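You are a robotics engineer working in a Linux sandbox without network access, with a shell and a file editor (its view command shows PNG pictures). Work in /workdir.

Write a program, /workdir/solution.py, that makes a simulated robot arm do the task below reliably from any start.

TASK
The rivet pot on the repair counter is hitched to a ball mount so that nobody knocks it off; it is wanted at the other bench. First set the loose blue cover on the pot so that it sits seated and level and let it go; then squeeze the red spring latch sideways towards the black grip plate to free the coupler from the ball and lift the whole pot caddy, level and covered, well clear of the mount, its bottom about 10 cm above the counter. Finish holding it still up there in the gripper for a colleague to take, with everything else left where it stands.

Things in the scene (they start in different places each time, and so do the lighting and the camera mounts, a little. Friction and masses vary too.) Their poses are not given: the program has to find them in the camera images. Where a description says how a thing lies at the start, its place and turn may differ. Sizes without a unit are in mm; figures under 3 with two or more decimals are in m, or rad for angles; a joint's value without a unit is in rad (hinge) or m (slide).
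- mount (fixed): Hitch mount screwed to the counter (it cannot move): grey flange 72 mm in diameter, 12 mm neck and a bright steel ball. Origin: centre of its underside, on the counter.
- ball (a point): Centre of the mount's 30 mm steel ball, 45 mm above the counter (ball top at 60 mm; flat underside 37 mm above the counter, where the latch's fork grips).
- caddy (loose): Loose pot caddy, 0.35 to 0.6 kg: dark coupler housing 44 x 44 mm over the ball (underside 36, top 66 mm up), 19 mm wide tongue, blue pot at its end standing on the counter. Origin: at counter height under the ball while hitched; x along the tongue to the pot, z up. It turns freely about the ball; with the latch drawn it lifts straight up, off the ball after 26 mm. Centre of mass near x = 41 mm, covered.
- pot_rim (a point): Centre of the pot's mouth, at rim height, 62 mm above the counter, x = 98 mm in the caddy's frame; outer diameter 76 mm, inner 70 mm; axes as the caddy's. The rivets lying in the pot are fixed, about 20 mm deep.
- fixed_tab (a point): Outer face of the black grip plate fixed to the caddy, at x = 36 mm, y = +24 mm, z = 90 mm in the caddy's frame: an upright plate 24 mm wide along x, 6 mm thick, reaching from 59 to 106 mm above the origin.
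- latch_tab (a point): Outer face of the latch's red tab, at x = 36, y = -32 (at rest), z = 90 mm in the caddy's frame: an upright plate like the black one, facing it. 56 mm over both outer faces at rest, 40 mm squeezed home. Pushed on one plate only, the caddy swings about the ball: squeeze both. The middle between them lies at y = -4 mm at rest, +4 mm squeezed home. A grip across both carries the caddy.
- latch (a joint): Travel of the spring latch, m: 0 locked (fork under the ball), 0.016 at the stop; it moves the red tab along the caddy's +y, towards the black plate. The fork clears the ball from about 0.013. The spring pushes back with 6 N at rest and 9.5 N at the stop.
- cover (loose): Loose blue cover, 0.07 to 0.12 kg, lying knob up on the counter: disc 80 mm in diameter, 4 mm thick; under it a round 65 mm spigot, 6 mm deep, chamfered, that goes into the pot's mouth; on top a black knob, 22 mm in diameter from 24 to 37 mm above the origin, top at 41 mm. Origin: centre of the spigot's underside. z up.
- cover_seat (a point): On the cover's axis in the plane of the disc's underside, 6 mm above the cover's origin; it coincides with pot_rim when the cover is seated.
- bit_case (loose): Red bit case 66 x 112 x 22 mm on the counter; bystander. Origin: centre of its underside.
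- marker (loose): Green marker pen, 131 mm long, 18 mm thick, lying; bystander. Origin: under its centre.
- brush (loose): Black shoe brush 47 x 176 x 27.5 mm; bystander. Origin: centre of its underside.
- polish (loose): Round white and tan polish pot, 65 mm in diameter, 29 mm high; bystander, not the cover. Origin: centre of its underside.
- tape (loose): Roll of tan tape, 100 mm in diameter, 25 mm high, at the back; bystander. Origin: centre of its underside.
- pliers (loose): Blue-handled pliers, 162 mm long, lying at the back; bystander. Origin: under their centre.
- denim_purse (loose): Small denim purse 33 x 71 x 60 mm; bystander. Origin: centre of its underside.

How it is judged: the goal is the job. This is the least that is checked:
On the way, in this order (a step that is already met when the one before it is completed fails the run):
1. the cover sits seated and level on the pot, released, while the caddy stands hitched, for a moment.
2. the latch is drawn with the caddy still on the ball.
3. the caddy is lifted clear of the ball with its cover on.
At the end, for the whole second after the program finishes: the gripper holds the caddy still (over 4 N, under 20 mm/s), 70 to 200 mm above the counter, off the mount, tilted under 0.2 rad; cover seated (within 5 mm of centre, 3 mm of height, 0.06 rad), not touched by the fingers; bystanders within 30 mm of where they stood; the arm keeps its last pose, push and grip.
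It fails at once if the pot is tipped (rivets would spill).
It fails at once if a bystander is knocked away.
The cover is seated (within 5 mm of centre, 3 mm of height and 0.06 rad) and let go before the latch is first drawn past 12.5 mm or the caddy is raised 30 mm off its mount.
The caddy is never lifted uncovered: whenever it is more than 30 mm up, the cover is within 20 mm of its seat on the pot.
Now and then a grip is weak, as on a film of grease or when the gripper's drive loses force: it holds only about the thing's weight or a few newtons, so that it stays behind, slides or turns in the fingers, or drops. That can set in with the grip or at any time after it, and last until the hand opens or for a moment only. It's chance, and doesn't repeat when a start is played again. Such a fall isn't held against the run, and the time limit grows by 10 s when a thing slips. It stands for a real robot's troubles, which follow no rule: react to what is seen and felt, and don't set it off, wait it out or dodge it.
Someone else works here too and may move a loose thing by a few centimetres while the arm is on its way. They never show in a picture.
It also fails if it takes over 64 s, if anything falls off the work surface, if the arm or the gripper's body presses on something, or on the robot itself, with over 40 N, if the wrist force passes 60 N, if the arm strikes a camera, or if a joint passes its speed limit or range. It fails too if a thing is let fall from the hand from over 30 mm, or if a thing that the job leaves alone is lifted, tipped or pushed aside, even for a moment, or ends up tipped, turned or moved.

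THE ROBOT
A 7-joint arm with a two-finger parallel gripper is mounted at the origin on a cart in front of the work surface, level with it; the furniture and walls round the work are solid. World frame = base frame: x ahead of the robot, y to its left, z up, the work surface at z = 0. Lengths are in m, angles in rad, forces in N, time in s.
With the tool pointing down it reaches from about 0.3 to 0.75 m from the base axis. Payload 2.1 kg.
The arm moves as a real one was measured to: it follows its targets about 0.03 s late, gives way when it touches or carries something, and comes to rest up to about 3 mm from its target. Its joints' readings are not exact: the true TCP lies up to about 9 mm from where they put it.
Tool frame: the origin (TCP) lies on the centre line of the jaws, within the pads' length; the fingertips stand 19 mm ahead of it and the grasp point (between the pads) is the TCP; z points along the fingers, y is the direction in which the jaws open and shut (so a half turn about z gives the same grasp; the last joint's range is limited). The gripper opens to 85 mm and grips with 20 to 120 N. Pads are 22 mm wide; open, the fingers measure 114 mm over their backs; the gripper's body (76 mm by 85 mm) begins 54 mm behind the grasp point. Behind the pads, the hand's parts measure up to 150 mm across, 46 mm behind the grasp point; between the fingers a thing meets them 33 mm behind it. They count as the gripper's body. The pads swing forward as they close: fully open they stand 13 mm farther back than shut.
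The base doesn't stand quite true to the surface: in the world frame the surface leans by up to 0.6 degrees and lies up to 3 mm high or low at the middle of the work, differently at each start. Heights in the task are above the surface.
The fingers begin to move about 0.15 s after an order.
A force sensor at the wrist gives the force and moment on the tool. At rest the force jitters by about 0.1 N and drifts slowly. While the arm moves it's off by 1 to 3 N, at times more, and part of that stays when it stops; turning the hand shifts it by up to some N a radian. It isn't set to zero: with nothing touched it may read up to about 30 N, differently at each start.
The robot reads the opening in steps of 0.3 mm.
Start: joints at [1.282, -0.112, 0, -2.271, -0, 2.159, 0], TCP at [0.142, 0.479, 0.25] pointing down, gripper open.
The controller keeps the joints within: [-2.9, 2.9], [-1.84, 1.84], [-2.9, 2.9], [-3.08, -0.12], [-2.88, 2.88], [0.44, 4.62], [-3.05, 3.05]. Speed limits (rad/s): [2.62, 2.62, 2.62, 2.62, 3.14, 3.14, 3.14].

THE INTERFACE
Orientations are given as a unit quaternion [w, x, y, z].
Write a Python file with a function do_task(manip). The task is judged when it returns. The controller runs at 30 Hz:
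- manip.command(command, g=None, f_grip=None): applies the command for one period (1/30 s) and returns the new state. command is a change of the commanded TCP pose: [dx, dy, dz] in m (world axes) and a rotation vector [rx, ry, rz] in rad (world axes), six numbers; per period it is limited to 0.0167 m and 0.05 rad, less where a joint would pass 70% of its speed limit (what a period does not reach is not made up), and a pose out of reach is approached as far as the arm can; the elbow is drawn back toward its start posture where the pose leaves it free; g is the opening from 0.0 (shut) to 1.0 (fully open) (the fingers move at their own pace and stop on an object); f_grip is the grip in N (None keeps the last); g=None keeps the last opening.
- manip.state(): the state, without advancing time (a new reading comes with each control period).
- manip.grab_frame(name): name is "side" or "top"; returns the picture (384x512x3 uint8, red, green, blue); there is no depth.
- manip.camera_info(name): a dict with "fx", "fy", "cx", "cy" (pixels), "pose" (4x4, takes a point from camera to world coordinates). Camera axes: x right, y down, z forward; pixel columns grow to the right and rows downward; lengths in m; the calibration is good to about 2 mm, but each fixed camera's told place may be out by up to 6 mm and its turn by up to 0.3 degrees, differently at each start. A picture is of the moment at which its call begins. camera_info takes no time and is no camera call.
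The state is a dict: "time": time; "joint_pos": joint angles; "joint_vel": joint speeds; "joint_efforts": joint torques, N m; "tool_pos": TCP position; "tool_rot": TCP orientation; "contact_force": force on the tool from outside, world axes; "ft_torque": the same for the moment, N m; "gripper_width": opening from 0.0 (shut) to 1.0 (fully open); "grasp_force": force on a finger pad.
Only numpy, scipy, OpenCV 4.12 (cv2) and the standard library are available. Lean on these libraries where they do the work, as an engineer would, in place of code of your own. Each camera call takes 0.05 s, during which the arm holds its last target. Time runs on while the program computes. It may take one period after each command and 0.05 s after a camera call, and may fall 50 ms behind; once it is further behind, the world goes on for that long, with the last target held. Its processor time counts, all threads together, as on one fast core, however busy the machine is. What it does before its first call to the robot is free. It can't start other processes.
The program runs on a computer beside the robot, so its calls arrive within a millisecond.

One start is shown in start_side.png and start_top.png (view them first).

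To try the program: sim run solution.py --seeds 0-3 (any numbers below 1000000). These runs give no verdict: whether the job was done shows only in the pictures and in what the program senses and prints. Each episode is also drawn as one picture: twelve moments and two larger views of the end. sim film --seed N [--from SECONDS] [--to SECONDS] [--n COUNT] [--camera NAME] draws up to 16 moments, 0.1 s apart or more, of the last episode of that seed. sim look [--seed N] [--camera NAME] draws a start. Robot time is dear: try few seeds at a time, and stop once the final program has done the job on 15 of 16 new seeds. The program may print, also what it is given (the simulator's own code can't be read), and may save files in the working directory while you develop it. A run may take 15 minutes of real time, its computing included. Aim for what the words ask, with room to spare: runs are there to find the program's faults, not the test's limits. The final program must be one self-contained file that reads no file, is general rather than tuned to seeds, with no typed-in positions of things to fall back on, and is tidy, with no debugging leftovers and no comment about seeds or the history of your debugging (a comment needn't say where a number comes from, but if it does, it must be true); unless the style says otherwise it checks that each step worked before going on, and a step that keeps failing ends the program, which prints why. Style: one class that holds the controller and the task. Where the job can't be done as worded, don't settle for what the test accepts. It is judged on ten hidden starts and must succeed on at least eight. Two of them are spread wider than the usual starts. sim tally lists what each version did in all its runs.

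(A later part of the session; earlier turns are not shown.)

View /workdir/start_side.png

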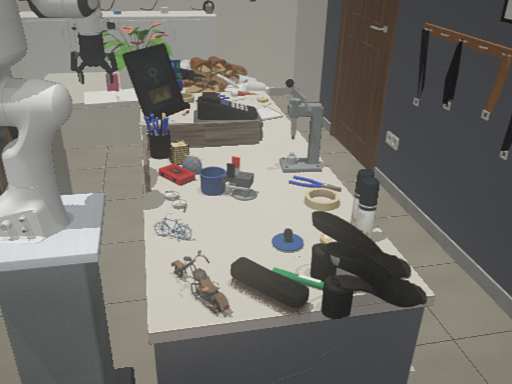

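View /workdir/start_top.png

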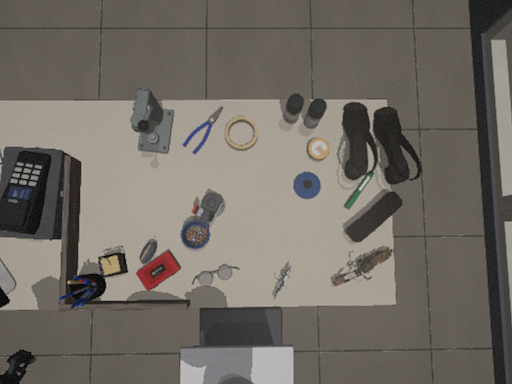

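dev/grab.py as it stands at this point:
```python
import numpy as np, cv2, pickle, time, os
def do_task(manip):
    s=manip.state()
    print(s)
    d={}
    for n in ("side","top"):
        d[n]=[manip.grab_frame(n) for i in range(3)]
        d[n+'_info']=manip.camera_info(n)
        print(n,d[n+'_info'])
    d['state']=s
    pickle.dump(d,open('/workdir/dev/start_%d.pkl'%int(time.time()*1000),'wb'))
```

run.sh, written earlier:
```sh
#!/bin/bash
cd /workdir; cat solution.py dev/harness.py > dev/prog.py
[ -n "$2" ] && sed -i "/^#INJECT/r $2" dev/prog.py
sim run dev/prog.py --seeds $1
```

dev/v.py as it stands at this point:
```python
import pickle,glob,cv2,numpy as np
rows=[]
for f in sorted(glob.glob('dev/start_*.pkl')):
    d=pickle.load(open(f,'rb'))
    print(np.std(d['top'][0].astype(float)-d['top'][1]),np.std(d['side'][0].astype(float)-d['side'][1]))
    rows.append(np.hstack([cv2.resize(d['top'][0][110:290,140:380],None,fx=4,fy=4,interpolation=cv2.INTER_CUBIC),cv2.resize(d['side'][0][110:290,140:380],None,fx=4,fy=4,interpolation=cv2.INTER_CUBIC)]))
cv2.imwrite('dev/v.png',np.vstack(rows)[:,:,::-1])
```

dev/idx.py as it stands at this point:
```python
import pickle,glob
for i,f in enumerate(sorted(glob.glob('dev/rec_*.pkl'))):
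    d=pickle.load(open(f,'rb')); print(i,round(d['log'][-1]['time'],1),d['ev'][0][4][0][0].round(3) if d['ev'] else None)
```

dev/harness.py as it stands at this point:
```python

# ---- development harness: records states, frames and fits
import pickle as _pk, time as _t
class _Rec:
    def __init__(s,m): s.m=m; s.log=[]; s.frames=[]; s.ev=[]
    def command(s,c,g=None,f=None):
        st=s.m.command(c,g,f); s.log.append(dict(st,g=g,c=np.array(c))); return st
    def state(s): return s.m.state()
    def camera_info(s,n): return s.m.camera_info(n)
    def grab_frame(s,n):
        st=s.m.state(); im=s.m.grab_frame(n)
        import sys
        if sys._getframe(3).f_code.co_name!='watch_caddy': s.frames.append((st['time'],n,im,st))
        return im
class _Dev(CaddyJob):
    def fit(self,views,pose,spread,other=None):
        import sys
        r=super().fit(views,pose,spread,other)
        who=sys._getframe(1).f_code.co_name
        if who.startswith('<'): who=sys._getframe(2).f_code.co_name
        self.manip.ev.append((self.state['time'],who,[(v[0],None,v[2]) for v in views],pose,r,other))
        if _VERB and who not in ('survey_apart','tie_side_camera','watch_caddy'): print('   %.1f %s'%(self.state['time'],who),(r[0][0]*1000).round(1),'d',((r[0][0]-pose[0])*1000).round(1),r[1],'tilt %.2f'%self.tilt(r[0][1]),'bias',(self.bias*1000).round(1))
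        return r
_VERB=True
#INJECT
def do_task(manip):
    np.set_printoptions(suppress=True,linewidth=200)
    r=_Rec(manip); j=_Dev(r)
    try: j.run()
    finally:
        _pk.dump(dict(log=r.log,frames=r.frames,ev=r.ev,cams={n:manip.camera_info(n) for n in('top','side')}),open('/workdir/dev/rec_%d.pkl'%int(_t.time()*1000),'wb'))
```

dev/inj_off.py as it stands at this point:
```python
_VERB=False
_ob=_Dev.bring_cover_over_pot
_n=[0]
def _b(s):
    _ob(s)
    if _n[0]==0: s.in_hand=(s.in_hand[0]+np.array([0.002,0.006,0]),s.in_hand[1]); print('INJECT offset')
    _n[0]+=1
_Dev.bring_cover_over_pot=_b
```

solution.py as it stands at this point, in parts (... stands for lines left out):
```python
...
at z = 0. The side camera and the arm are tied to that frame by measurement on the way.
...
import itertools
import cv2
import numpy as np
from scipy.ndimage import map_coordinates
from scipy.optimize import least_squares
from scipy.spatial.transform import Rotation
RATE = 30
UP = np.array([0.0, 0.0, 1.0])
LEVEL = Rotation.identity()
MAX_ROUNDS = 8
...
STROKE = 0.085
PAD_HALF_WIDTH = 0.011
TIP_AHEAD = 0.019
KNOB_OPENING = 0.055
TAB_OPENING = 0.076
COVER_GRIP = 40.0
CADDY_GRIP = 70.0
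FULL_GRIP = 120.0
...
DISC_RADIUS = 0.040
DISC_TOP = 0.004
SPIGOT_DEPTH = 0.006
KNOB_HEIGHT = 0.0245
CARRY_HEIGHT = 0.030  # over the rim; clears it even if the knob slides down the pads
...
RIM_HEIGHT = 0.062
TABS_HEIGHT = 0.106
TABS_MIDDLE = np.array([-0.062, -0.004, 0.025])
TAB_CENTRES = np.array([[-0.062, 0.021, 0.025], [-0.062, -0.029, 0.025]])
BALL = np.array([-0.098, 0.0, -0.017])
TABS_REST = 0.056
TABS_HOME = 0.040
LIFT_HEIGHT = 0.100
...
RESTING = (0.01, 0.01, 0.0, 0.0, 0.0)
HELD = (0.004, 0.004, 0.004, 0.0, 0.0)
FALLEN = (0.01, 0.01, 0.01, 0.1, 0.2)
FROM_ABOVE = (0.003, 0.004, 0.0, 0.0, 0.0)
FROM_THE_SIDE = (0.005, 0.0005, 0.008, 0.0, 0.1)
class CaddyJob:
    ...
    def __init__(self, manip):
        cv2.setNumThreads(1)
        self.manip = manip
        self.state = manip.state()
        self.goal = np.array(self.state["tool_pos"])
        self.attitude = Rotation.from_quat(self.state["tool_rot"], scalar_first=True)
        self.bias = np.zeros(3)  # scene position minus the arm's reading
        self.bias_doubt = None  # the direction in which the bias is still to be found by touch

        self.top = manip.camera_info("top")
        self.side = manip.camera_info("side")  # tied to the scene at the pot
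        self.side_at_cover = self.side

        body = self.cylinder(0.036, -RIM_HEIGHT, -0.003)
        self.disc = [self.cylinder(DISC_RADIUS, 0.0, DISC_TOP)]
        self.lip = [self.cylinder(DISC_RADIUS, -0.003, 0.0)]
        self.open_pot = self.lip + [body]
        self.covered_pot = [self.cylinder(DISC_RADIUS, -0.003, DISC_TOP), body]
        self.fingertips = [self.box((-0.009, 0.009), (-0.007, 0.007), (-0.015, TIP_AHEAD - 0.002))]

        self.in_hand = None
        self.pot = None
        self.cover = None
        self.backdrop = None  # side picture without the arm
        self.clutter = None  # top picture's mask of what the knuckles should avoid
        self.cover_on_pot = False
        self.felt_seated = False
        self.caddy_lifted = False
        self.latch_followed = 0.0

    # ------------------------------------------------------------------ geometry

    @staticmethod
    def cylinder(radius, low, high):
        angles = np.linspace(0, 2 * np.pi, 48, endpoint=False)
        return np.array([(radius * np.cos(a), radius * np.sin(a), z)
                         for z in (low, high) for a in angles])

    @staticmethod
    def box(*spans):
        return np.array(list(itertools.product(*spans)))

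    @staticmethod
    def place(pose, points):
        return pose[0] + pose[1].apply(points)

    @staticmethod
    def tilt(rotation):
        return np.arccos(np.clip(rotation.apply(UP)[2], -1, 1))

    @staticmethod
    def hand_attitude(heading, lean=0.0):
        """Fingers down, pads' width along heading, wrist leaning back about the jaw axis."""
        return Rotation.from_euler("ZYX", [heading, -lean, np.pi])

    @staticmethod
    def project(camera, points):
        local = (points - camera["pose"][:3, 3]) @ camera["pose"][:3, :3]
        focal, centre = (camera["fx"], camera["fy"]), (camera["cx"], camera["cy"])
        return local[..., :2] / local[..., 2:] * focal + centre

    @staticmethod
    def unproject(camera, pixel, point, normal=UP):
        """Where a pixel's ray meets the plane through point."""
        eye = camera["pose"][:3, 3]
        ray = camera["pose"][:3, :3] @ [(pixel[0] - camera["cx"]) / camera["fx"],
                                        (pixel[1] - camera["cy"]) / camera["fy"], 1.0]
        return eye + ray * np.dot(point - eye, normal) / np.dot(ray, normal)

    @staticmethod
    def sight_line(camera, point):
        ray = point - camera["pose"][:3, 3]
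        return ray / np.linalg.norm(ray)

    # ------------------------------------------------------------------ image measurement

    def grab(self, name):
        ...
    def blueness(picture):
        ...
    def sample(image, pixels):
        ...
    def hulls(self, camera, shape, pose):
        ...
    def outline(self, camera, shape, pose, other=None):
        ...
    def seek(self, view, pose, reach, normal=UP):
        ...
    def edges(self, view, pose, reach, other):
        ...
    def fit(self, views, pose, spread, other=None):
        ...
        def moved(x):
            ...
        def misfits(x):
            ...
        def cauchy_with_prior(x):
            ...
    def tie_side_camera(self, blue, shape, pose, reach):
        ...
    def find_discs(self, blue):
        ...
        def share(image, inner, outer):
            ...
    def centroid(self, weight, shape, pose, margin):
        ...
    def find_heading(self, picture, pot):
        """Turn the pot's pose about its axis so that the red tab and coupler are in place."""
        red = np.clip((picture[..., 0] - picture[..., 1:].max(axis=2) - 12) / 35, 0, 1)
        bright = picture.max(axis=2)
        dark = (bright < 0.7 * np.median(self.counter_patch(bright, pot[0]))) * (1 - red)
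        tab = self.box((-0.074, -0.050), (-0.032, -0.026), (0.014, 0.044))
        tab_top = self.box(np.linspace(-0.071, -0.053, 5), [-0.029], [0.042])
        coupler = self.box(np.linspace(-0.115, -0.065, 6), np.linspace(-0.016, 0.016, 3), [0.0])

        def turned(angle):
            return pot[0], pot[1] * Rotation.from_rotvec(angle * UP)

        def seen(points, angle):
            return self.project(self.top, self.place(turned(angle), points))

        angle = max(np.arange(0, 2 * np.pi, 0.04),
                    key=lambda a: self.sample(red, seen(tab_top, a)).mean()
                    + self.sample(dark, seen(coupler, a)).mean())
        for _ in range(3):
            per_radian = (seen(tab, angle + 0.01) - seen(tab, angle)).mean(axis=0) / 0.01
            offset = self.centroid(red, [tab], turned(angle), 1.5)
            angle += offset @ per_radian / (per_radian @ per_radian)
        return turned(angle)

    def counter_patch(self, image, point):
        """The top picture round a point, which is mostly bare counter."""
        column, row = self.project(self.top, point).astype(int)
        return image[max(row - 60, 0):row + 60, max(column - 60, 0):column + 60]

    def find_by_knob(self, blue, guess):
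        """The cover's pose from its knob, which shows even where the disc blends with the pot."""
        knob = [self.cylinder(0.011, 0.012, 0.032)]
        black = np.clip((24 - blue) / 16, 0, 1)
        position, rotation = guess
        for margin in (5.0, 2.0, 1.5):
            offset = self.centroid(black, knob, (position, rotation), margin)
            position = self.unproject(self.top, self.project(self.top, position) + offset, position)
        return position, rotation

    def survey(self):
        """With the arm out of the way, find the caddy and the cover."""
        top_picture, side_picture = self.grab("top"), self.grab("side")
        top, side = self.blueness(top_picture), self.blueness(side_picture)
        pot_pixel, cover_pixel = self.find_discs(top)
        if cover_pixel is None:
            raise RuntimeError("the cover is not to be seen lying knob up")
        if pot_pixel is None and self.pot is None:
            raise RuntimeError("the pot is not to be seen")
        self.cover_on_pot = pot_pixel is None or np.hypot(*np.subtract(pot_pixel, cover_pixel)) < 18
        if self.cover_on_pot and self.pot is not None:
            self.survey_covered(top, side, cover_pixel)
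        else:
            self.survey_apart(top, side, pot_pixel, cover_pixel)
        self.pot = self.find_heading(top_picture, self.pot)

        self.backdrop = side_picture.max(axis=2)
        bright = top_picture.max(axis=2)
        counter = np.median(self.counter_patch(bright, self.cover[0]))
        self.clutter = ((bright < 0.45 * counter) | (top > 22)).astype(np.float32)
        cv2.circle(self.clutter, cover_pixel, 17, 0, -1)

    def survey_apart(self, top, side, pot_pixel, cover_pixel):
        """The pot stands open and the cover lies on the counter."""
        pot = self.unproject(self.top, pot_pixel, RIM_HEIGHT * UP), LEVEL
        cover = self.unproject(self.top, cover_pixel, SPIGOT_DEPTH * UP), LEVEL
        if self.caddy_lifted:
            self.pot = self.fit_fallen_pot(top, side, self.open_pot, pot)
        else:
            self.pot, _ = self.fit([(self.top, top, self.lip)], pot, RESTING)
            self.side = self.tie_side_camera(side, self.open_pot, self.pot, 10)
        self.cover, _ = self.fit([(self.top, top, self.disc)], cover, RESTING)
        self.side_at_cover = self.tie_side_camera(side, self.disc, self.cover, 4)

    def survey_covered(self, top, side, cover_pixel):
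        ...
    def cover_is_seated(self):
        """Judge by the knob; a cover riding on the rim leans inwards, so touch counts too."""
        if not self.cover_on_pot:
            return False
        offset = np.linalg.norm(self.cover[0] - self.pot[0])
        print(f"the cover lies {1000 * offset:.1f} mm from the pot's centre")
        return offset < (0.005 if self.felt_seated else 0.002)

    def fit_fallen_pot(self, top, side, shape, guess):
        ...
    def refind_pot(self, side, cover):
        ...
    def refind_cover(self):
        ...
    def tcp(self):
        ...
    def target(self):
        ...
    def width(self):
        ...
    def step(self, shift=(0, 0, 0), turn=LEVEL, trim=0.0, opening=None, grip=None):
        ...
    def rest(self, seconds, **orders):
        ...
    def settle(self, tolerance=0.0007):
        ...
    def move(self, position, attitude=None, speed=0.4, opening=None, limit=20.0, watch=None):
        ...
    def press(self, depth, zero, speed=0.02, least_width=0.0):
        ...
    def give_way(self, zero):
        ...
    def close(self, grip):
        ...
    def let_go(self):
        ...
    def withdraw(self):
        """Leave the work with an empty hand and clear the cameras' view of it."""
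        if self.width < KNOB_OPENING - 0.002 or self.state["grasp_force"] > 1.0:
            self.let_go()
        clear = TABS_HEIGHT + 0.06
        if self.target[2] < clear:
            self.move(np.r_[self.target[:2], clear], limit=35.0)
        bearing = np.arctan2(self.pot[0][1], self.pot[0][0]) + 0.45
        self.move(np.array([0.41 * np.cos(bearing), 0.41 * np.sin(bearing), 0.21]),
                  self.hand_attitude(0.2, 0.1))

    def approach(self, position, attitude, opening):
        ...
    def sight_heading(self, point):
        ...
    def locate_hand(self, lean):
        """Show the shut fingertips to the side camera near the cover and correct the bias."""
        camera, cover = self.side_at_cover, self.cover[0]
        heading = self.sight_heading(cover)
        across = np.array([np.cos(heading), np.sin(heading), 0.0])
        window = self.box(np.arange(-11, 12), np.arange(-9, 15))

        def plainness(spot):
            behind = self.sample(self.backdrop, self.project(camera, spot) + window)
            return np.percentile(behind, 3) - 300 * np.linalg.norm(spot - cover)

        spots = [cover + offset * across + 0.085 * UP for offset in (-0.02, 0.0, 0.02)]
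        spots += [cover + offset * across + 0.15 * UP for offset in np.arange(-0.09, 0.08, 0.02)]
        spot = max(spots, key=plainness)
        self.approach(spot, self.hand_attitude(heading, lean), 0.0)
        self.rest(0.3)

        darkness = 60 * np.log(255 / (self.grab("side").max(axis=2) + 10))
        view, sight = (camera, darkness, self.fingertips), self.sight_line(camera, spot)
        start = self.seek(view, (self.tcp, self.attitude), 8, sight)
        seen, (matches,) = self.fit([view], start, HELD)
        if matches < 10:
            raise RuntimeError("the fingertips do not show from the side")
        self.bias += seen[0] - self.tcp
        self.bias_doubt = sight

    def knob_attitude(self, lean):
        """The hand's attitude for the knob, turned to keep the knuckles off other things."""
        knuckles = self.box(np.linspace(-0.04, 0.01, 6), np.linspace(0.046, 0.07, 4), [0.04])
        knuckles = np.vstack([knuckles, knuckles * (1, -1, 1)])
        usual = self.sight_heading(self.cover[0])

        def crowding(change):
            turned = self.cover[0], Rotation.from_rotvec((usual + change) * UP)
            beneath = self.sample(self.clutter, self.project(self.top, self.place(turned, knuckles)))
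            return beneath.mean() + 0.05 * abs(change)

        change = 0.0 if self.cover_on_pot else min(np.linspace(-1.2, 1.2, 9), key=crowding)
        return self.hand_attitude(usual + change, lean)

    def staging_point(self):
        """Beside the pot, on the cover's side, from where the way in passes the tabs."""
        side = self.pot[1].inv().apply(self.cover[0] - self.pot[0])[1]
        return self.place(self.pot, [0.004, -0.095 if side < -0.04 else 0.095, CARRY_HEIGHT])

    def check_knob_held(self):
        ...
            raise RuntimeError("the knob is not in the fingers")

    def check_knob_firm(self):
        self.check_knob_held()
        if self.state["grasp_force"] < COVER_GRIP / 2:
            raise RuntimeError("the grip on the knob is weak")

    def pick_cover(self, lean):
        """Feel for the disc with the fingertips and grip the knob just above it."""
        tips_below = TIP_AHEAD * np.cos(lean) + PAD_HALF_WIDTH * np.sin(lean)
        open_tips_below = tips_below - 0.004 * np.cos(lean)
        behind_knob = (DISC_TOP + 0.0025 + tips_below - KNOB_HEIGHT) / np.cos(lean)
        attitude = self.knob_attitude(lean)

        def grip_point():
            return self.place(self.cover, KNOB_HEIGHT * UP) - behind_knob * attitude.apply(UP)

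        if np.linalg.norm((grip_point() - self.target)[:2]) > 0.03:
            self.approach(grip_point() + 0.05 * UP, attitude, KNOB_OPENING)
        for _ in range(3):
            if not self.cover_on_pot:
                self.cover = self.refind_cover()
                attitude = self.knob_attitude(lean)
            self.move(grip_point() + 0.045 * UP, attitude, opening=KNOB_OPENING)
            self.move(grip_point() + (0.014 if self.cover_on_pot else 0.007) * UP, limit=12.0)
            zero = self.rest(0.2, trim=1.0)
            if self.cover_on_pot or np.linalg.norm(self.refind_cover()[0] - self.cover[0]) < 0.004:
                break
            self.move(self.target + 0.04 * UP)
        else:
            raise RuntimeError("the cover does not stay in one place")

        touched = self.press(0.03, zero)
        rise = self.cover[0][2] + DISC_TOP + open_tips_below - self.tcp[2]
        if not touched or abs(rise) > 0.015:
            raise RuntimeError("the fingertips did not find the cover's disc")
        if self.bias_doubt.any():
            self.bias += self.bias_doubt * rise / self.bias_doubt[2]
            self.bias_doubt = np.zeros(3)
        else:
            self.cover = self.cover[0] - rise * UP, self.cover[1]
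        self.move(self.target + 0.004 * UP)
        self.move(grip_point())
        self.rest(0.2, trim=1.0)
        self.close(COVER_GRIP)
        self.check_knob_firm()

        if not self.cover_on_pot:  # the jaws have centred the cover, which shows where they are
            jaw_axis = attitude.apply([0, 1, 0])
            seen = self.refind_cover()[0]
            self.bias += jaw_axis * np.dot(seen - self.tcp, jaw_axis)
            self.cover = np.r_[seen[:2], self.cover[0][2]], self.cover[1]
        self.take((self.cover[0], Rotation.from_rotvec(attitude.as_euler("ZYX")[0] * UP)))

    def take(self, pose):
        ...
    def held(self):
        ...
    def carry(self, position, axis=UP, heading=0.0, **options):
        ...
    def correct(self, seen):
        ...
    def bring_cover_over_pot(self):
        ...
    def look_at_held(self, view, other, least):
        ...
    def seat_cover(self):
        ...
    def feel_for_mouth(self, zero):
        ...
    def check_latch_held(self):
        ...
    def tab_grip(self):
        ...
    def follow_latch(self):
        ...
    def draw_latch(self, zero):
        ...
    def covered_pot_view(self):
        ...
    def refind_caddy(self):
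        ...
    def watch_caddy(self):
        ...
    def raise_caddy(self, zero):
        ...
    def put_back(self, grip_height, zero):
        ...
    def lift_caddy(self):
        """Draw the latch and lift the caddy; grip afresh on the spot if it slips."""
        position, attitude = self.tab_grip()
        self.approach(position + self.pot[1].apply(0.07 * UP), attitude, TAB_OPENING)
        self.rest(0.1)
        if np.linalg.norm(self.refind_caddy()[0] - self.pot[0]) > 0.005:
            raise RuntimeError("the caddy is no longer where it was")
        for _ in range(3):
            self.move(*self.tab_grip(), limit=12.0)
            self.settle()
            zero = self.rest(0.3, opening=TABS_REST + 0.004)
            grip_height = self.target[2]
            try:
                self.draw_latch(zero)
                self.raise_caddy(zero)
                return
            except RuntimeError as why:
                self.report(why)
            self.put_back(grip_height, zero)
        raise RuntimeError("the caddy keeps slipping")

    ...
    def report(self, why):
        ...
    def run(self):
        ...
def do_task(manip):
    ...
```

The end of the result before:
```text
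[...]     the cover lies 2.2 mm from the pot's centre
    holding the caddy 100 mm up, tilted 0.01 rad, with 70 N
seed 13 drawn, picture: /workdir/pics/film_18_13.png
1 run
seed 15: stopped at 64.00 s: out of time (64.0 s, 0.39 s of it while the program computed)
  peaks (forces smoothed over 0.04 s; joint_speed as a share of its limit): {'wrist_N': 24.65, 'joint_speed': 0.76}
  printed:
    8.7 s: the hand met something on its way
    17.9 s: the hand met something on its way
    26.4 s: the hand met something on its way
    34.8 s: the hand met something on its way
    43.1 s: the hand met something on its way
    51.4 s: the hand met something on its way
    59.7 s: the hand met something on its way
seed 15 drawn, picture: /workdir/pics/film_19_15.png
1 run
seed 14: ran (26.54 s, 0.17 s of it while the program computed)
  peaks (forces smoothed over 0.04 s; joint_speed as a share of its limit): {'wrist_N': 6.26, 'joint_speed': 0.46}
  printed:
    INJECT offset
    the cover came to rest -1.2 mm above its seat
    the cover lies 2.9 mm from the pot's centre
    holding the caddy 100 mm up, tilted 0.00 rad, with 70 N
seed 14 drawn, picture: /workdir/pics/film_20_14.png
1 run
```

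```bash
cd /workdir; sim film --seed 15 --from 4 --to 9.5 --n 4 --camera side; sim look --seed 15 --camera top; sim look --seed 15 --camera side; ls -t pics | head -3; python3 dev/idx.py | tail -5
```

View /workdir/pics/film_19_15.png

```text
picture: /workdir/pics/part_1_15.png
picture: /workdir/pics/look_26.png
picture: /workdir/pics/look_27.png
look_27.png
look_26.png
part_1_15.png
10 36.2 [0.528 0.067 0.062]
11 25.3 [0.503 0.138 0.062]
12 37.8 [0.528 0.067 0.062]
13 37.8 [0.565 0.215 0.062]
14 25.2 [0.53  0.062 0.062]
```

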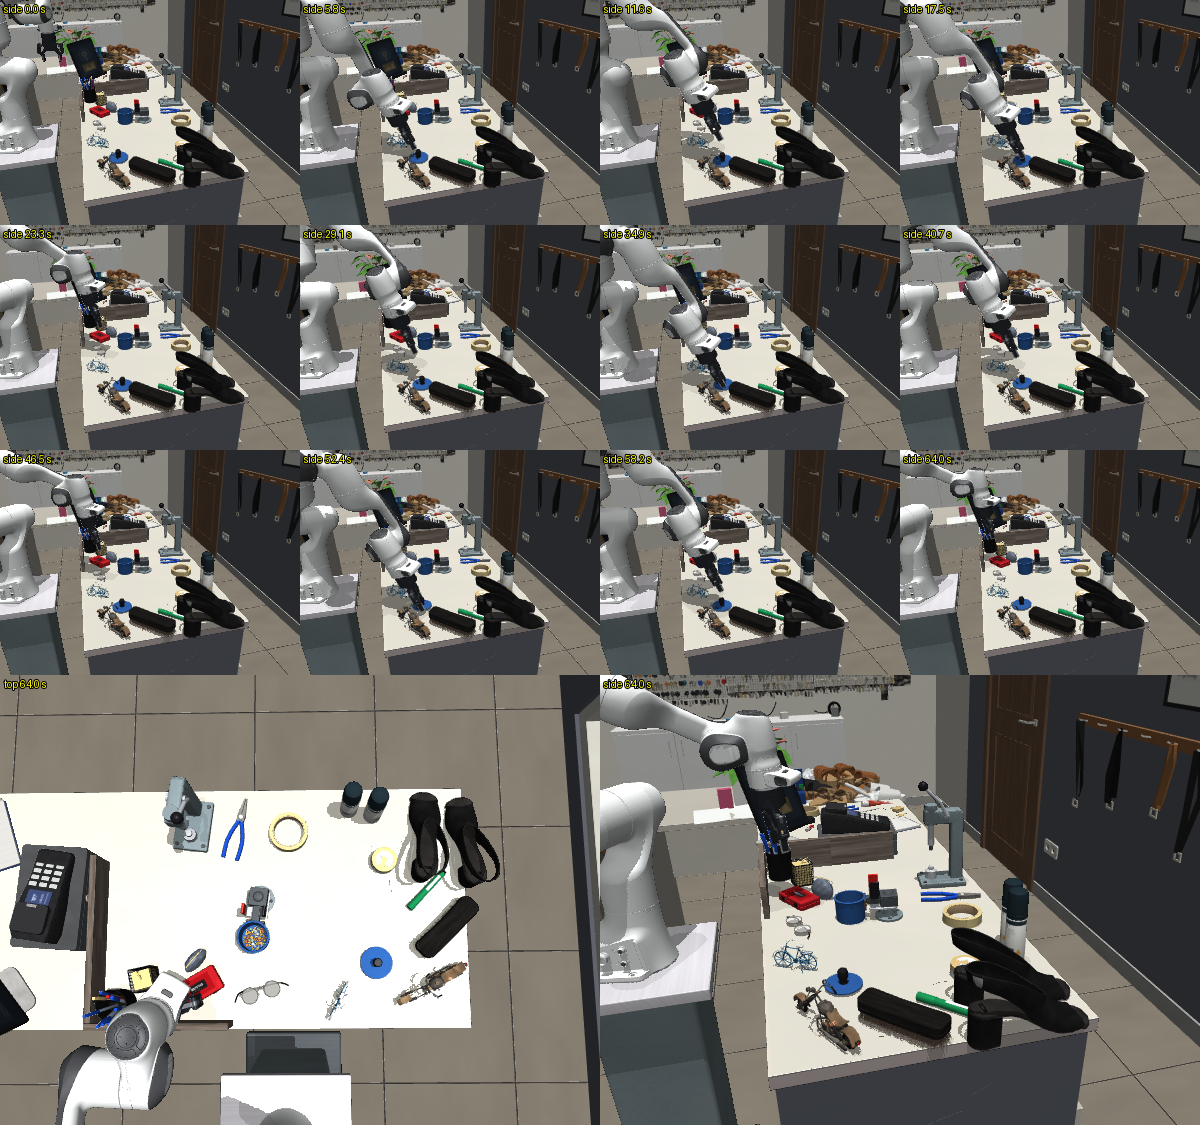

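```bash
cd /workdir; mkdir -p dev/looks; for s in $(seq 16 55); do p=$(sim look --seed $s --camera top | sed 's/picture: //'); cp $p dev/looks/$s.png; done; cat > dev/t5.py <<'E'
import sys; sys.path.insert(0,'.')
import cv2,numpy as np,solution as S
j=S.CaddyJob.__new__(S.CaddyJob);j.top=dict(fx=478.7,pose=np.diag([1,1,1,1.]));j.top['pose'][2,3]=1.385
ims=[]
for s in range(16,56):
    im=cv2.imread('dev/looks/%d.png'%s);r=j.find_discs(j.blueness(im[:,:,::-1].astype(np.float32)))
    for p,c in zip(r,((0,255,255),(0,255,0))):
        if p is None: print(s,'missing')
        else: cv2.circle(im,p,2,c,-1)
    im=im[95:315,120:420].copy();cv2.putText(im,str(s),(2,15),0,.5,(0,0,255),2);ims.append(im)
ims+=[ims[0]*0]*2
cv2.imwrite('dev/v.png',np.vstack([np.hstack(ims[i:i+6]) for i in range(0,42,6)]))
E
python3 dev/t5.py
```

View /workdir/dev/v.png

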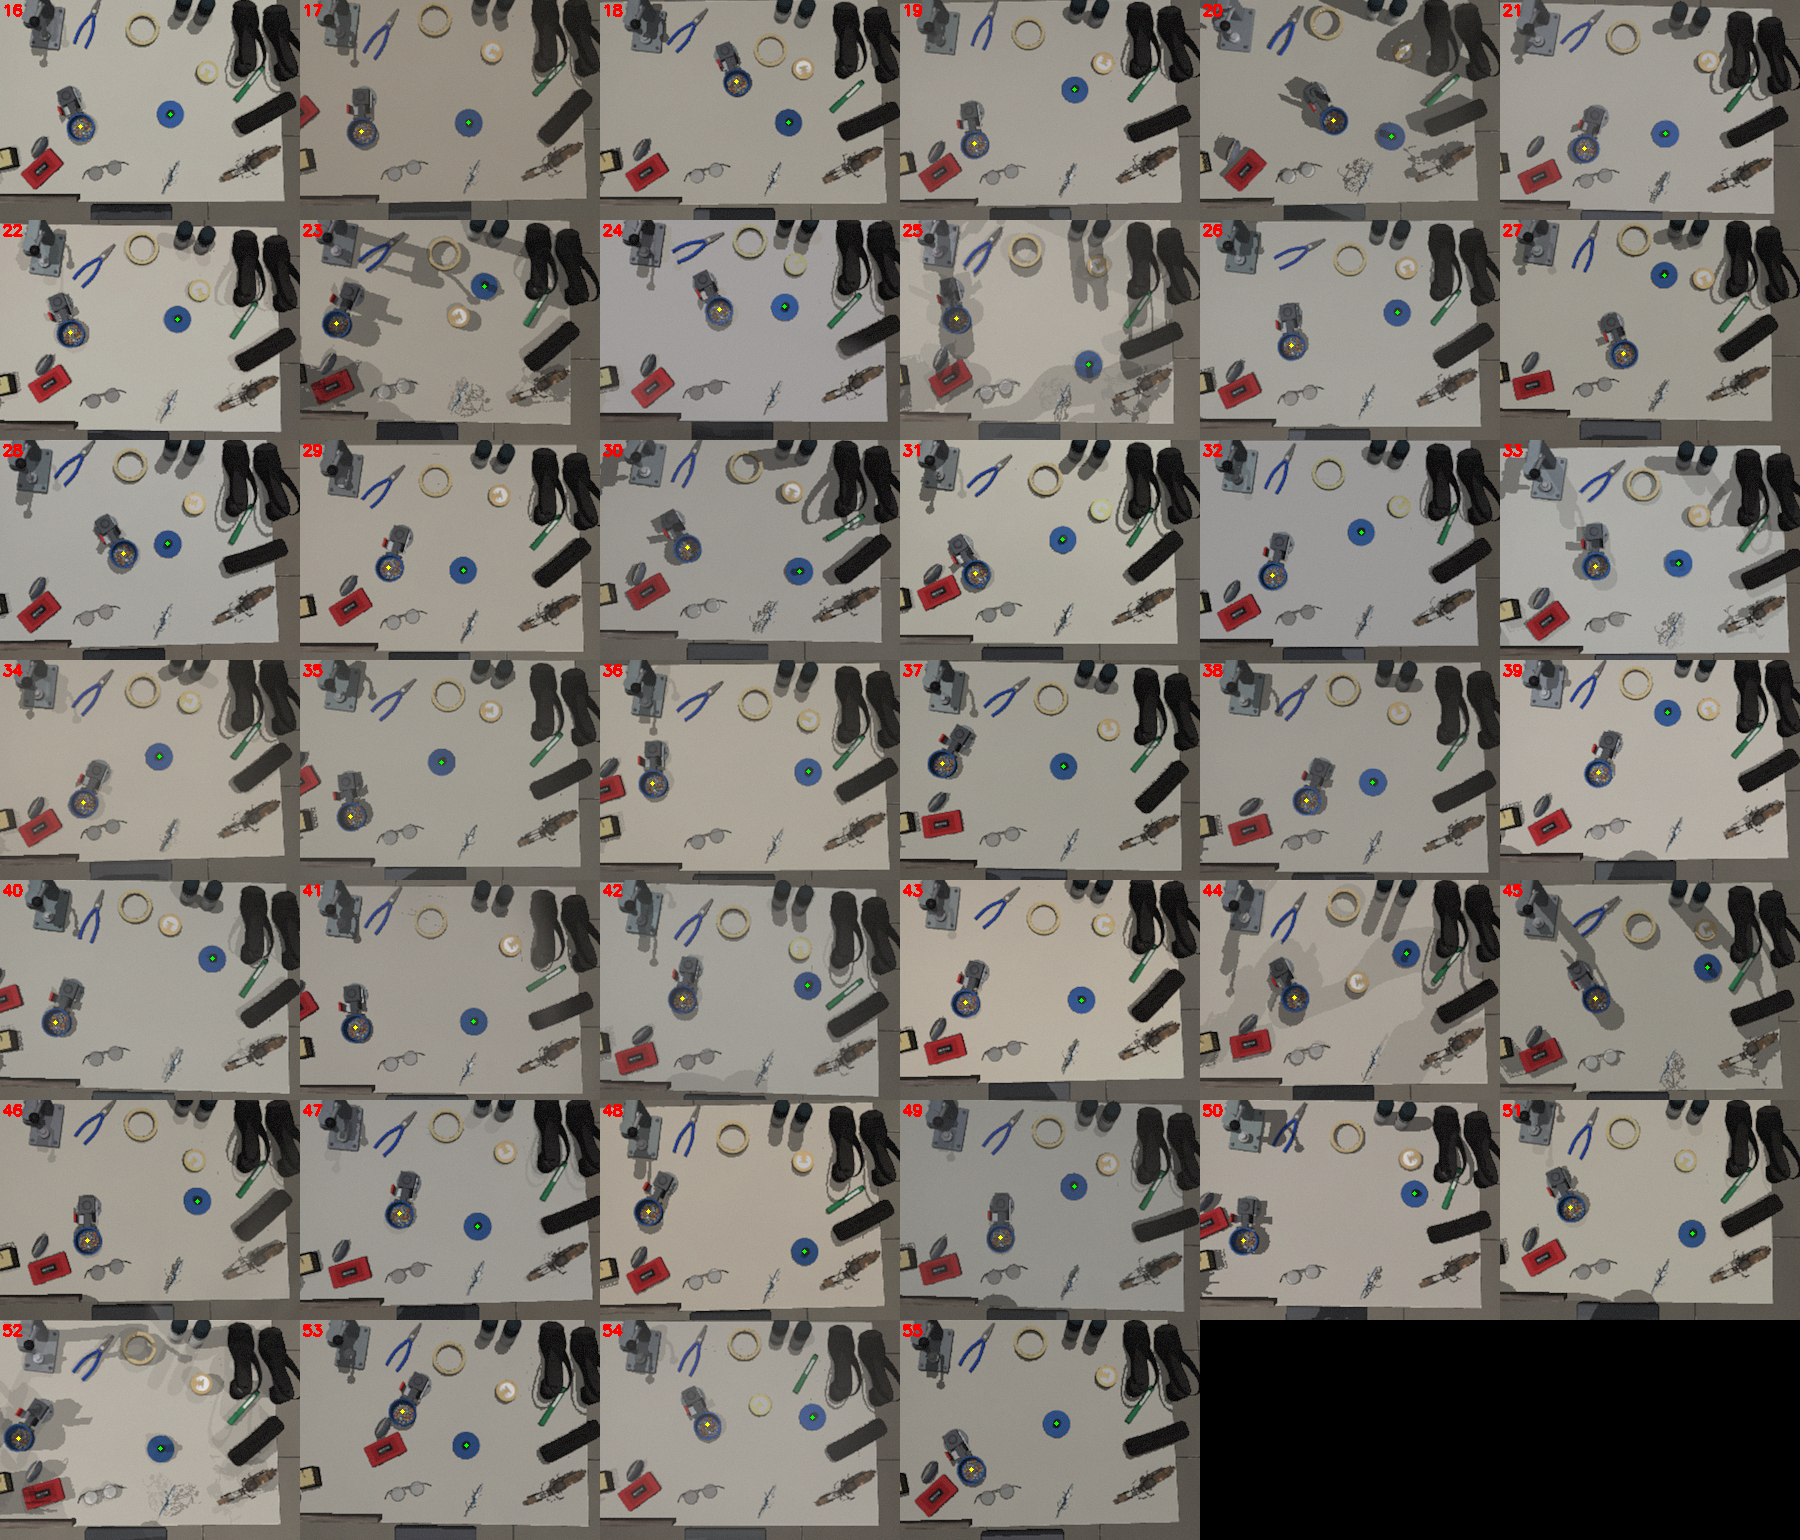

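```bash
cd /workdir; python3 - <<'E'
s=open('solution.py').read()
def rep(a,b):
    global s
    assert s.count(a)==1,(a,s.count(a)); s=s.replace(a,b)
def between(a,b,new):
    global s
    i=s.index(a); k=s.index(b,i); s=s[:i]+new+s[k:]
rep("""        self.clutter = None  # top picture's mask of what the knuckles should avoid
""","""        self.free_room = None  # per camera, each pixel's distance from anything on the counter
        self.blocked_headings = []
""")
rep("""        self.in_hand = None
""","""        flank = np.vstack([self.box((-0.014, 0.014), [0.045], [-0.01]),
                           self.box((-0.02, 0, 0.02), (0.04, 0.055, 0.07), (-0.03, -0.046, -0.065)),
                           self.box((-0.038, 0, 0.038), (0.015, 0.04), (-0.056, -0.08, -0.11))])
        self.hand_bulk = np.vstack([flank, flank * (1, -1, 1)])

        self.in_hand = None
""")
rep("""        bright = picture.max(axis=2)
        dark = (bright < 0.7 * np.median(self.counter_patch(bright, pot[0]))) * (1 - red)
""","""        counter = self.counter_colour(self.top, picture, pot[0])
        dark = ((picture / counter).mean(axis=2) < 0.7) * (1 - red)
""")
between("    def counter_patch","    def find_by_knob",'''    def counter_colour(self, camera, picture, point):
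        """The commonest colour on the counter round a point."""
        grid = self.box(*[np.linspace(-0.13, 0.13, 14)] * 2, [0]) + point * (1, 1, 0)
        pixels = self.project(camera, grid)
        return np.array([np.median(self.sample(picture[..., k], pixels)) for k in range(3)])

    def map_free_room(self, camera, picture, darkest):
        """Each pixel's distance from anything dark, coloured or thin, the cover apart."""
        counter = self.counter_colour(camera, picture, (self.pot[0] + self.cover[0]) / 2)
        relative = cv2.blur(picture, (2, 2)) / counter.astype(np.float32)
        bright = relative.mean(axis=2)
        thin = cv2.morphologyEx(bright, cv2.MORPH_BLACKHAT, np.ones((5, 5))) > 0.18
        bare = ((bright > darkest) & (np.ptp(relative, axis=2) < 0.14) & ~thin).astype(np.uint8)
        cover = [self.cylinder(DISC_RADIUS + 0.006, -SPIGOT_DEPTH, DISC_TOP),
                 self.cylinder(0.017, 0, 0.04)]
        for _, hull in self.hulls(camera, cover, self.cover):
            cv2.fillConvexPoly(bare, np.round(hull).astype(np.int32), 1)
        return cv2.distanceTransform(bare, cv2.DIST_L2, 3)

''')
between("        bright = top_picture.max(axis=2)","    def survey_apart",'''        if not self.cover_on_pot:
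            self.free_room = (self.map_free_room(self.top, top_picture, 0.48),
                              self.map_free_room(self.side_at_cover, side_picture, 0.85))

''')
between("    def knob_attitude","    def staging_point",'''    @staticmethod
    def tips_below(lean):
        """How far the leaning fingertips' lowest corner stands below the TCP."""
        return TIP_AHEAD * np.cos(lean) + PAD_HALF_WIDTH * np.sin(lean)

    def knob_grip(self, heading, lean):
        """The hand's pose on the knob, fingertips just clear of the disc."""
        attitude = self.hand_attitude(heading, lean)
        behind = (DISC_TOP + 0.0025 + self.tips_below(lean) - KNOB_HEIGHT) / np.cos(lean)
        return self.place(self.cover, KNOB_HEIGHT * UP) - behind * attitude.apply(UP), attitude

    def choose_knob_grip(self, most_lean):
        """Heading and lean that keep the hand off the cover's neighbours.

        A place is free if either camera sees bare counter past it.
        """
        usual = self.sight_heading(self.cover[0])
        if self.cover_on_pot:
            return usual, most_lean

        def drawback(option):
            heading, lean = option
            points = self.place(self.knob_grip(*option), self.hand_bulk)
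            points = np.vstack([points, points + 0.02 * UP])
            room = np.maximum(*(self.sample(distances, self.project(camera, points)) for
                                camera, distances in zip((self.top, self.side_at_cover), self.free_room)))
            crowding = np.sum(np.clip(1 - room / 5, 0, 1) ** 2)
            blocked = sum(max(0, 1 - abs(heading - tried)) for tried in self.blocked_headings)
            return crowding + 20 * blocked + 0.6 * abs(heading - usual) + 3 * (most_lean - lean)

        return min(itertools.product(usual + np.linspace(-1.5, 1.5, 13), (most_lean, 0.1)), key=drawback)

''')
between("    def pick_cover","        if not touched or",'''    def straddle_knob(self, most_lean):
        """Bring the open fingers down round the knob, following it if it has been moved."""
        choice = self.choose_knob_grip(most_lean)
        position, attitude = self.knob_grip(*choice)
        if np.linalg.norm((position - self.target)[:2]) > 0.03:
            self.approach(position + 0.06 * UP, attitude, KNOB_OPENING)
        for _ in range(3):
            if not self.cover_on_pot:
                self.cover = self.refind_cover()
                choice = self.choose_knob_grip(most_lean)
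                position, attitude = self.knob_grip(*choice)
            self.move(position + 0.06 * UP, attitude, opening=KNOB_OPENING)
            try:
                self.move(position + (0.014 if self.cover_on_pot else 0.008) * UP, speed=0.08, limit=10.0)
            except RuntimeError:
                self.blocked_headings.append(choice[0])
                raise
            if self.cover_on_pot or np.linalg.norm(self.refind_cover()[0] - self.cover[0]) < 0.004:
                return choice
            self.move(self.target + 0.05 * UP)
        raise RuntimeError("the cover does not stay in one place")

    def pick_cover(self, most_lean):
        """Feel for the disc with the fingertips and grip the knob just above it."""
        heading, lean = self.straddle_knob(most_lean)
        touched = self.press(0.03, self.rest(0.2, trim=1.0))
        open_tips_below = self.tips_below(lean) - 0.004 * np.cos(lean)
        rise = self.cover[0][2] + DISC_TOP + open_tips_below - self.tcp[2]
''')
rep("""        if not touched or abs(rise) > 0.015:
""","""        if not touched or abs(rise) > 0.015:
            self.blocked_headings.append(heading)
""")
rep("        self.move(grip_point())\n","        self.move(*self.knob_grip(heading, lean))\n")
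rep("jaw_axis = attitude.apply([0, 1, 0])","jaw_axis = self.attitude.apply([0, 1, 0])")
rep("""Rotation.from_rotvec(attitude.as_euler("ZYX")[0] * UP)""","Rotation.from_rotvec(heading * UP)")
rep("0.41 * np.sin(bearing), 0.21]","0.41 * np.sin(bearing), 0.24]")
rep("self.move(*self.tab_grip(), limit=12.0)","self.move(*self.tab_grip(), speed=0.1, limit=12.0)")
open('solution.py','w').write(s)
E
rm dev/start_*.pkl; sed -i '/print/d' dev/grab.py; sim run dev/grab.py --seeds 15,20,25,40,48,23 | tail -1
cat > dev/t6.py <<'E'
import sys,pickle,glob,time; sys.path.insert(0,'.')
import numpy as np,cv2, solution as S
class M:
    def __init__(s,cams,fr,st): s.c=cams;s.f=fr;s.s=st
    def state(s): return s.s
    def camera_info(s,n): return s.c[n]
    def grab_frame(s,n): return s.f[n]
cols=[]
for f in sorted(glob.glob('dev/start_*.pkl')):
    d=pickle.load(open(f,'rb'))
    j=S.CaddyJob(M({n:d[n+'_info'] for n in('top','side')},{n:d[n][0] for n in('top','side')},d['state']));j.survey()
    t=time.time();c=j.choose_knob_grip(.4);print(j.cover[0].round(3),np.round(c,2),time.time()-t);col=[]
    for n,cam,fr in zip(('top','side'),(j.top,j.side_at_cover),j.free_room):
        u=np.round(j.project(cam,j.cover[0]+[0,0,.03]))
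        for im in(d[n][0],np.dstack([np.clip(fr*50,0,255).astype(np.uint8)]*3)):
            x=cv2.resize(cv2.getRectSubPix(im,(106,106),tuple(u+.5)),None,fx=3,fy=3,interpolation=0)
            for q in j.project(cam,j.place(j.knob_grip(*c),j.hand_bulk)): cv2.circle(x,tuple(np.round((q-u+52.5)*3).astype(int).tolist()),1,(255,0,255),-1)
            col.append(x)
    cols.append(np.vstack(col))
cv2.imwrite('dev/v.png',np.hstack(cols)[:,:,::-1])
for f in sorted(glob.glob('dev/rec_*.pkl')):
    d=pickle.load(open(f,'rb'));fr=d['frames'];j=S.CaddyJob(M(d['cams'],{'top':fr[0][2],'side':fr[1][2]},fr[0][3]));j.survey();print(np.round(j.choose_knob_grip(.4),2),end=' ')
E
python3 dev/t6.py
```

View /workdir/dev/v.png

```text
6 run
[ 0.628 -0.245  0.006] [-0.35  0.4 ] 0.013779401779174805
[ 0.447 -0.219  0.006] [0.1 0.4] 0.004962444305419922
[ 0.405 -0.241  0.006] [-1.59  0.4 ] 0.005292415618896484
[ 0.423 -0.209  0.006] [-0.14  0.4 ] 0.010986566543579102
[ 0.424 -0.235  0.006] [-0.87  0.4 ] 0.006777524948120117
[ 0.66  -0.203  0.006] [0.91 0.4 ] 0.008170604705810547
[-0.25  0.4 ] [-0.26  0.4 ] [-0.3  0.4] [0.58 0.4 ] [-0.23  0.4 ] [-0.22  0.4 ] [-0.23  0.4 ] [-0.21  0.4 ] [-0.3  0.4] [-0.23  0.4 ] [-0.21  0.4 ] [-0.29  0.4 ] [-0.21  0.4 ] [-0.15  0.4 ] [-0.19  0.4 ]
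```

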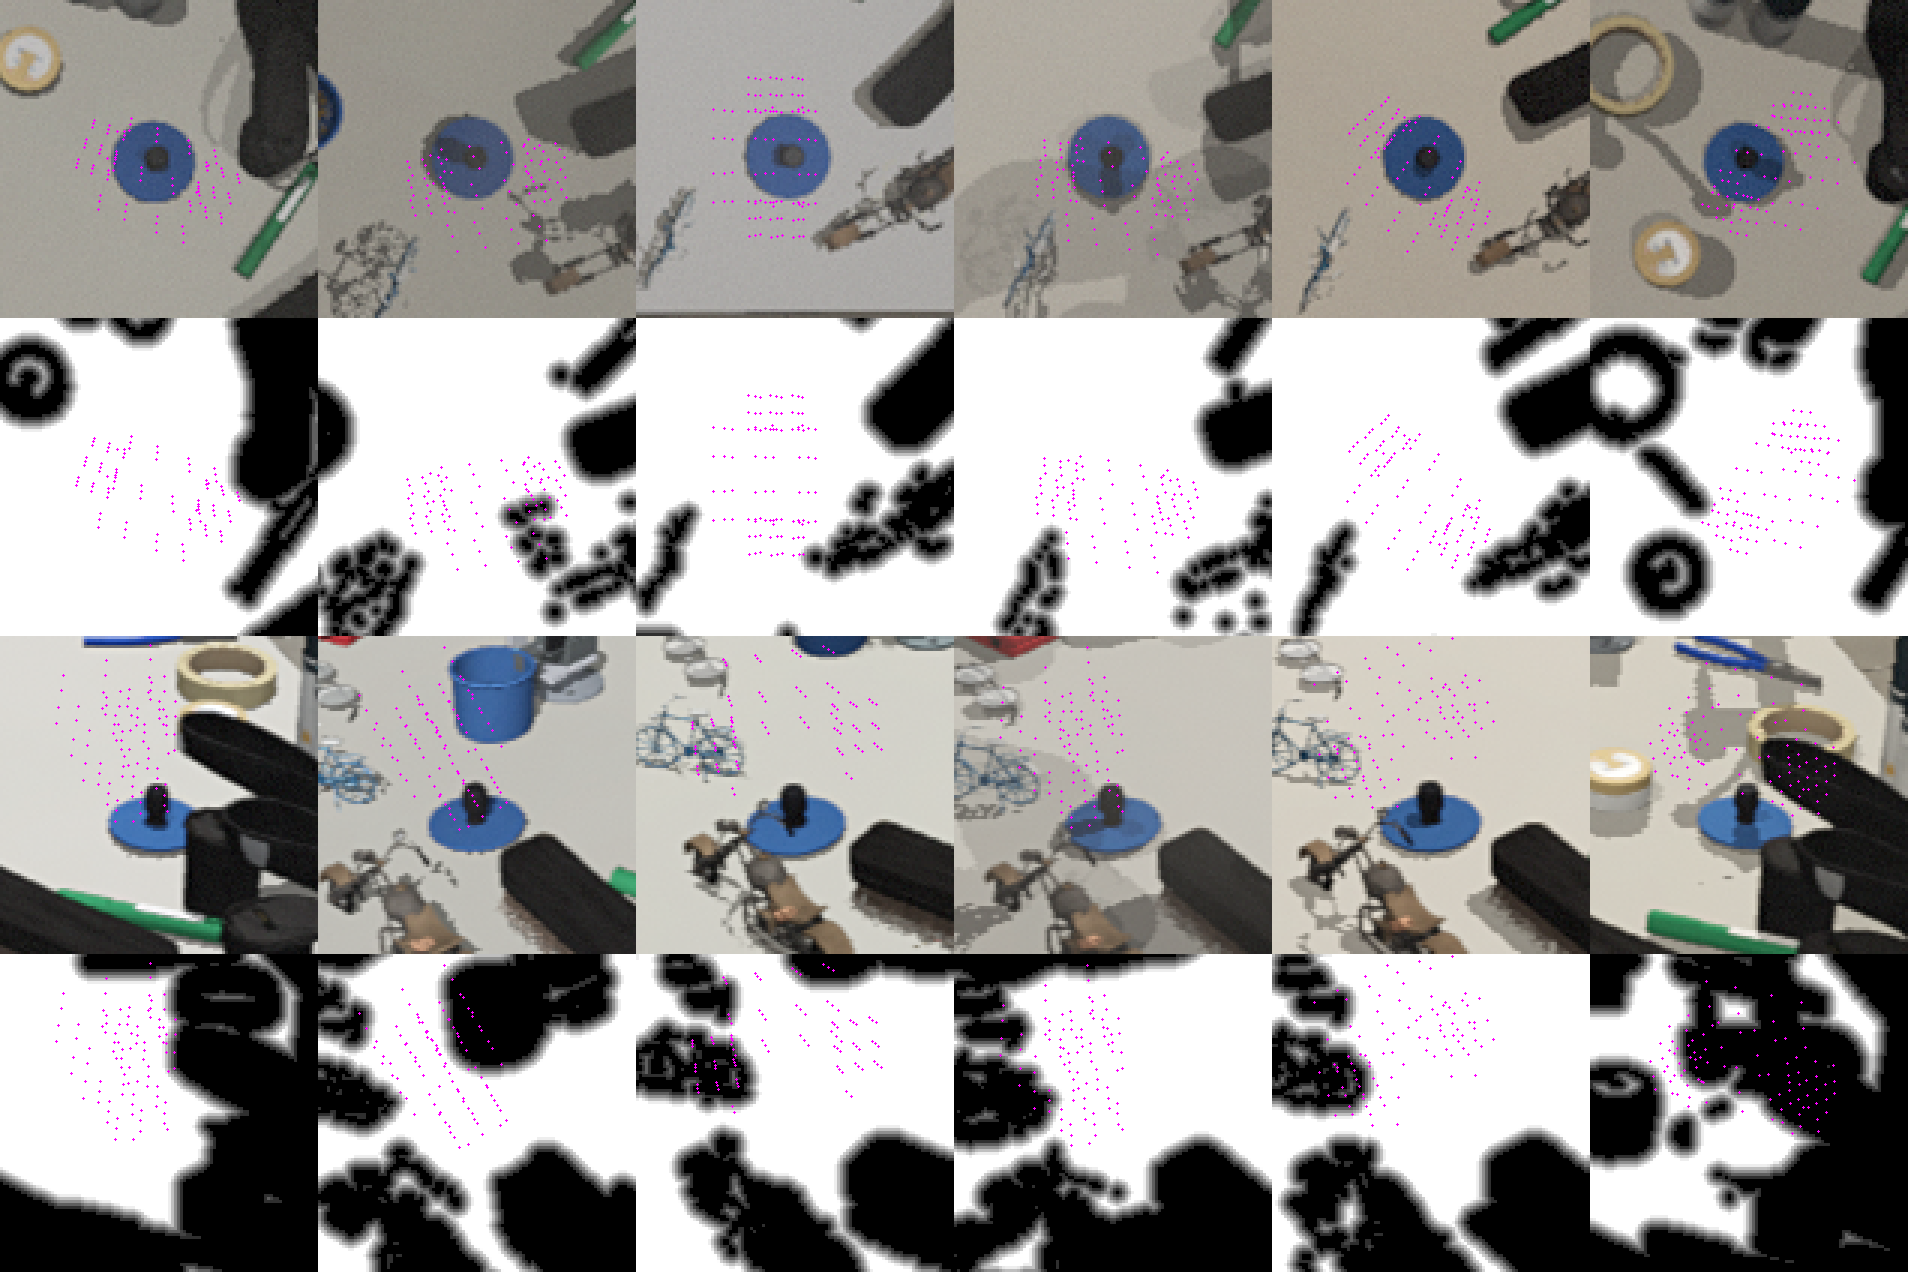

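```bash
cd /workdir; python3 - <<'E'
s=open('solution.py').read()
def rep(a,b):
    global s
    assert s.count(a)==1,(a,s.count(a)); s=s.replace(a,b)
def between(a,b,new):
    global s
    i=s.index(a); k=s.index(b,i); s=s[:i]+new+s[k:]
between("            room = np.maximum(*","            blocked = sum",'''            above, beside = (np.clip(1 - self.sample(room, self.project(camera, points)) / 5, 0, 1) ** 2
                             for camera, room in zip((self.top, self.side_at_cover), self.free_room))
            crowding = np.minimum(above, beside).sum() + 0.03 * above.sum()
''')
rep("""        spot = max(spots, key=plainness)
""","""        radius = np.hypot(*cover[:2])
        spot = max((spot for spot in spots
                    if min(radius, 0.43) - 0.01 < np.hypot(*spot[:2]) < max(radius, 0.62) + 0.01),
                   key=plainness)
""")
open('solution.py','w').write(s)
s=open('dev/harness.py').read()
s=s.replace("_VERB=True","_VERB=False")
s=s.replace("        return r\n","""        return r
    def choose_knob_grip(self,l):
        r=super().choose_knob_grip(l); self._ch=r; return r
    def correct(self,seen):
        print('  corr',((seen[0]-self.held()[0])*1000).round(1),self.manip.ev[-1][4][1],'grip',np.round(self._ch,2),'inhand',(self.in_hand[0]*1000).round(1)); super().correct(seen)
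""")
open('dev/harness.py','w').write(s)
E
dev/run.sh 15,23,40,48,52,53
```

```text
seed 15: ran (29.75 s, 0.12 s of it while the program computed)
  peaks (forces smoothed over 0.04 s; joint_speed as a share of its limit): {'wrist_N': 6.79, 'joint_speed': 0.76}
  printed:
      corr [-3.1 -2.5  0. ] [31] grip [-1.59  0.4 ] inhand [-9.7 -0.  28.7]
      corr [-0.2  0.  -3.6] [29] grip [-1.59  0.4 ] inhand [-9.9  0.  28.7]
    the cover came to rest -1.2 mm above its seat
    the cover lies 1.4 mm from the pot's centre
    holding the caddy 100 mm up, tilted 0.01 rad, with 70 N
seed 23: ran (32.11 s, 0.12 s of it while the program computed)
  peaks (forces smoothed over 0.04 s; joint_speed as a share of its limit): {'wrist_N': 7.43, 'joint_speed': 0.7}; upsets: ['cover was moved 27 mm at 2.2 s']
  printed:
      corr [-2.3 -0.8  0. ] [30] grip [1.15 0.4 ] inhand [-7.6  0.  27.1]
      corr [-0.7  0.   2.8] [24] grip [1.15 0.4 ] inhand [-7.6  0.  27.1]
      corr [-1.2  0.  -0.2] [28] grip [1.15 0.4 ] inhand [-7.6  0.  27.1]
    the cover came to rest -0.4 mm above its seat
    the cover lies 1.5 mm from the pot's centre
    holding the caddy 99 mm up, tilted 0.01 rad, with 70 N
seed 40: ran (41.61 s, 0.41 s of it while the program computed)
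  peaks (forces smoothed over 0.04 s; joint_speed as a share of its limit): {'wrist_N': 5.84, 'joint_speed': 0.49}
  printed:
    9.9 s: the grip on the knob is weak
      corr [ 0.5 -2.2  0. ] [43] grip [-0.6  0.4] inhand [-9.8  0.  26.1]
      corr [0.3 0.  0.4] [28] grip [-0.6  0.4] inhand [-9.8  0.  26.1]
    the cover came to rest -2.3 mm above its seat
    the cover lies 1.0 mm from the pot's centre
    holding the caddy 99 mm up, tilted 0.00 rad, with 70 N
seed 48: ran (27.97 s, 0.14 s of it while the program computed)
  peaks (forces smoothed over 0.04 s; joint_speed as a share of its limit): {'wrist_N': 6.04, 'joint_speed': 0.72}; upsets: ['cover was moved 16 mm at 2.1 s']
  printed:
      corr [-3.4  1.8  0. ] [40] grip [-0.13  0.4 ] inhand [-8.4  0.  27.9]
      corr [-0.7  0.  -3.3] [27] grip [-0.13  0.4 ] inhand [-8.8  0.1 27.7]
    the cover came to rest -0.0 mm above its seat
    the cover lies 0.9 mm from the pot's centre
    holding the caddy 100 mm up, tilted 0.01 rad, with 70 N
seed 52: ran (30.37 s, 0.22 s of it while the program computed)
  peaks (forces smoothed over 0.04 s; joint_speed as a share of its limit): {'wrist_N': 6.54, 'joint_speed': 0.75}
  printed:
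      corr [-1.2 -0.6  0. ] [43] grip [-0.16  0.4 ] inhand [-9.2 -0.  29.8]
      corr [-0.9 -0.  -2.4] [25] grip [-0.16  0.4 ] inhand [-9.2 -0.  29.8]
      corr [-0.7  0.  -0.1] [27] grip [-0.16  0.4 ] inhand [-9.2 -0.  29.8]
    the cover came to rest -0.4 mm above its seat
    the cover lies 0.6 mm from the pot's centre
    holding the caddy 100 mm up, tilted 0.00 rad, with 71 N
seed 53: ran (27.25 s, 0.12 s of it while the program computed)
  peaks (forces smoothed over 0.04 s; joint_speed as a share of its limit): {'wrist_N': 6.75, 'joint_speed': 0.76}
  printed:
      corr [-0.3 -0.2  0. ] [27] grip [-0.16  0.4 ] inhand [-10.5   0.   29.5]
      corr [ 0.   0.  -0.6] [30] grip [-0.16  0.4 ] inhand [-10.5   0.   29.5]
    the cover came to rest -1.0 mm above its seat
    the cover lies 1.0 mm from the pot's centre
    holding the caddy 101 mm up, tilted 0.00 rad, with 70 N
seed 15 drawn, picture: /workdir/pics/film_32_15.png
seed 23 drawn, picture: /workdir/pics/film_32_23.png
seed 40 drawn, picture: /workdir/pics/film_32_40.png
seed 48 drawn, picture: /workdir/pics/film_32_48.png
seed 52 drawn, picture: /workdir/pics/film_32_52.png
seed 53 drawn, picture: /workdir/pics/film_32_53.png
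6 run
```

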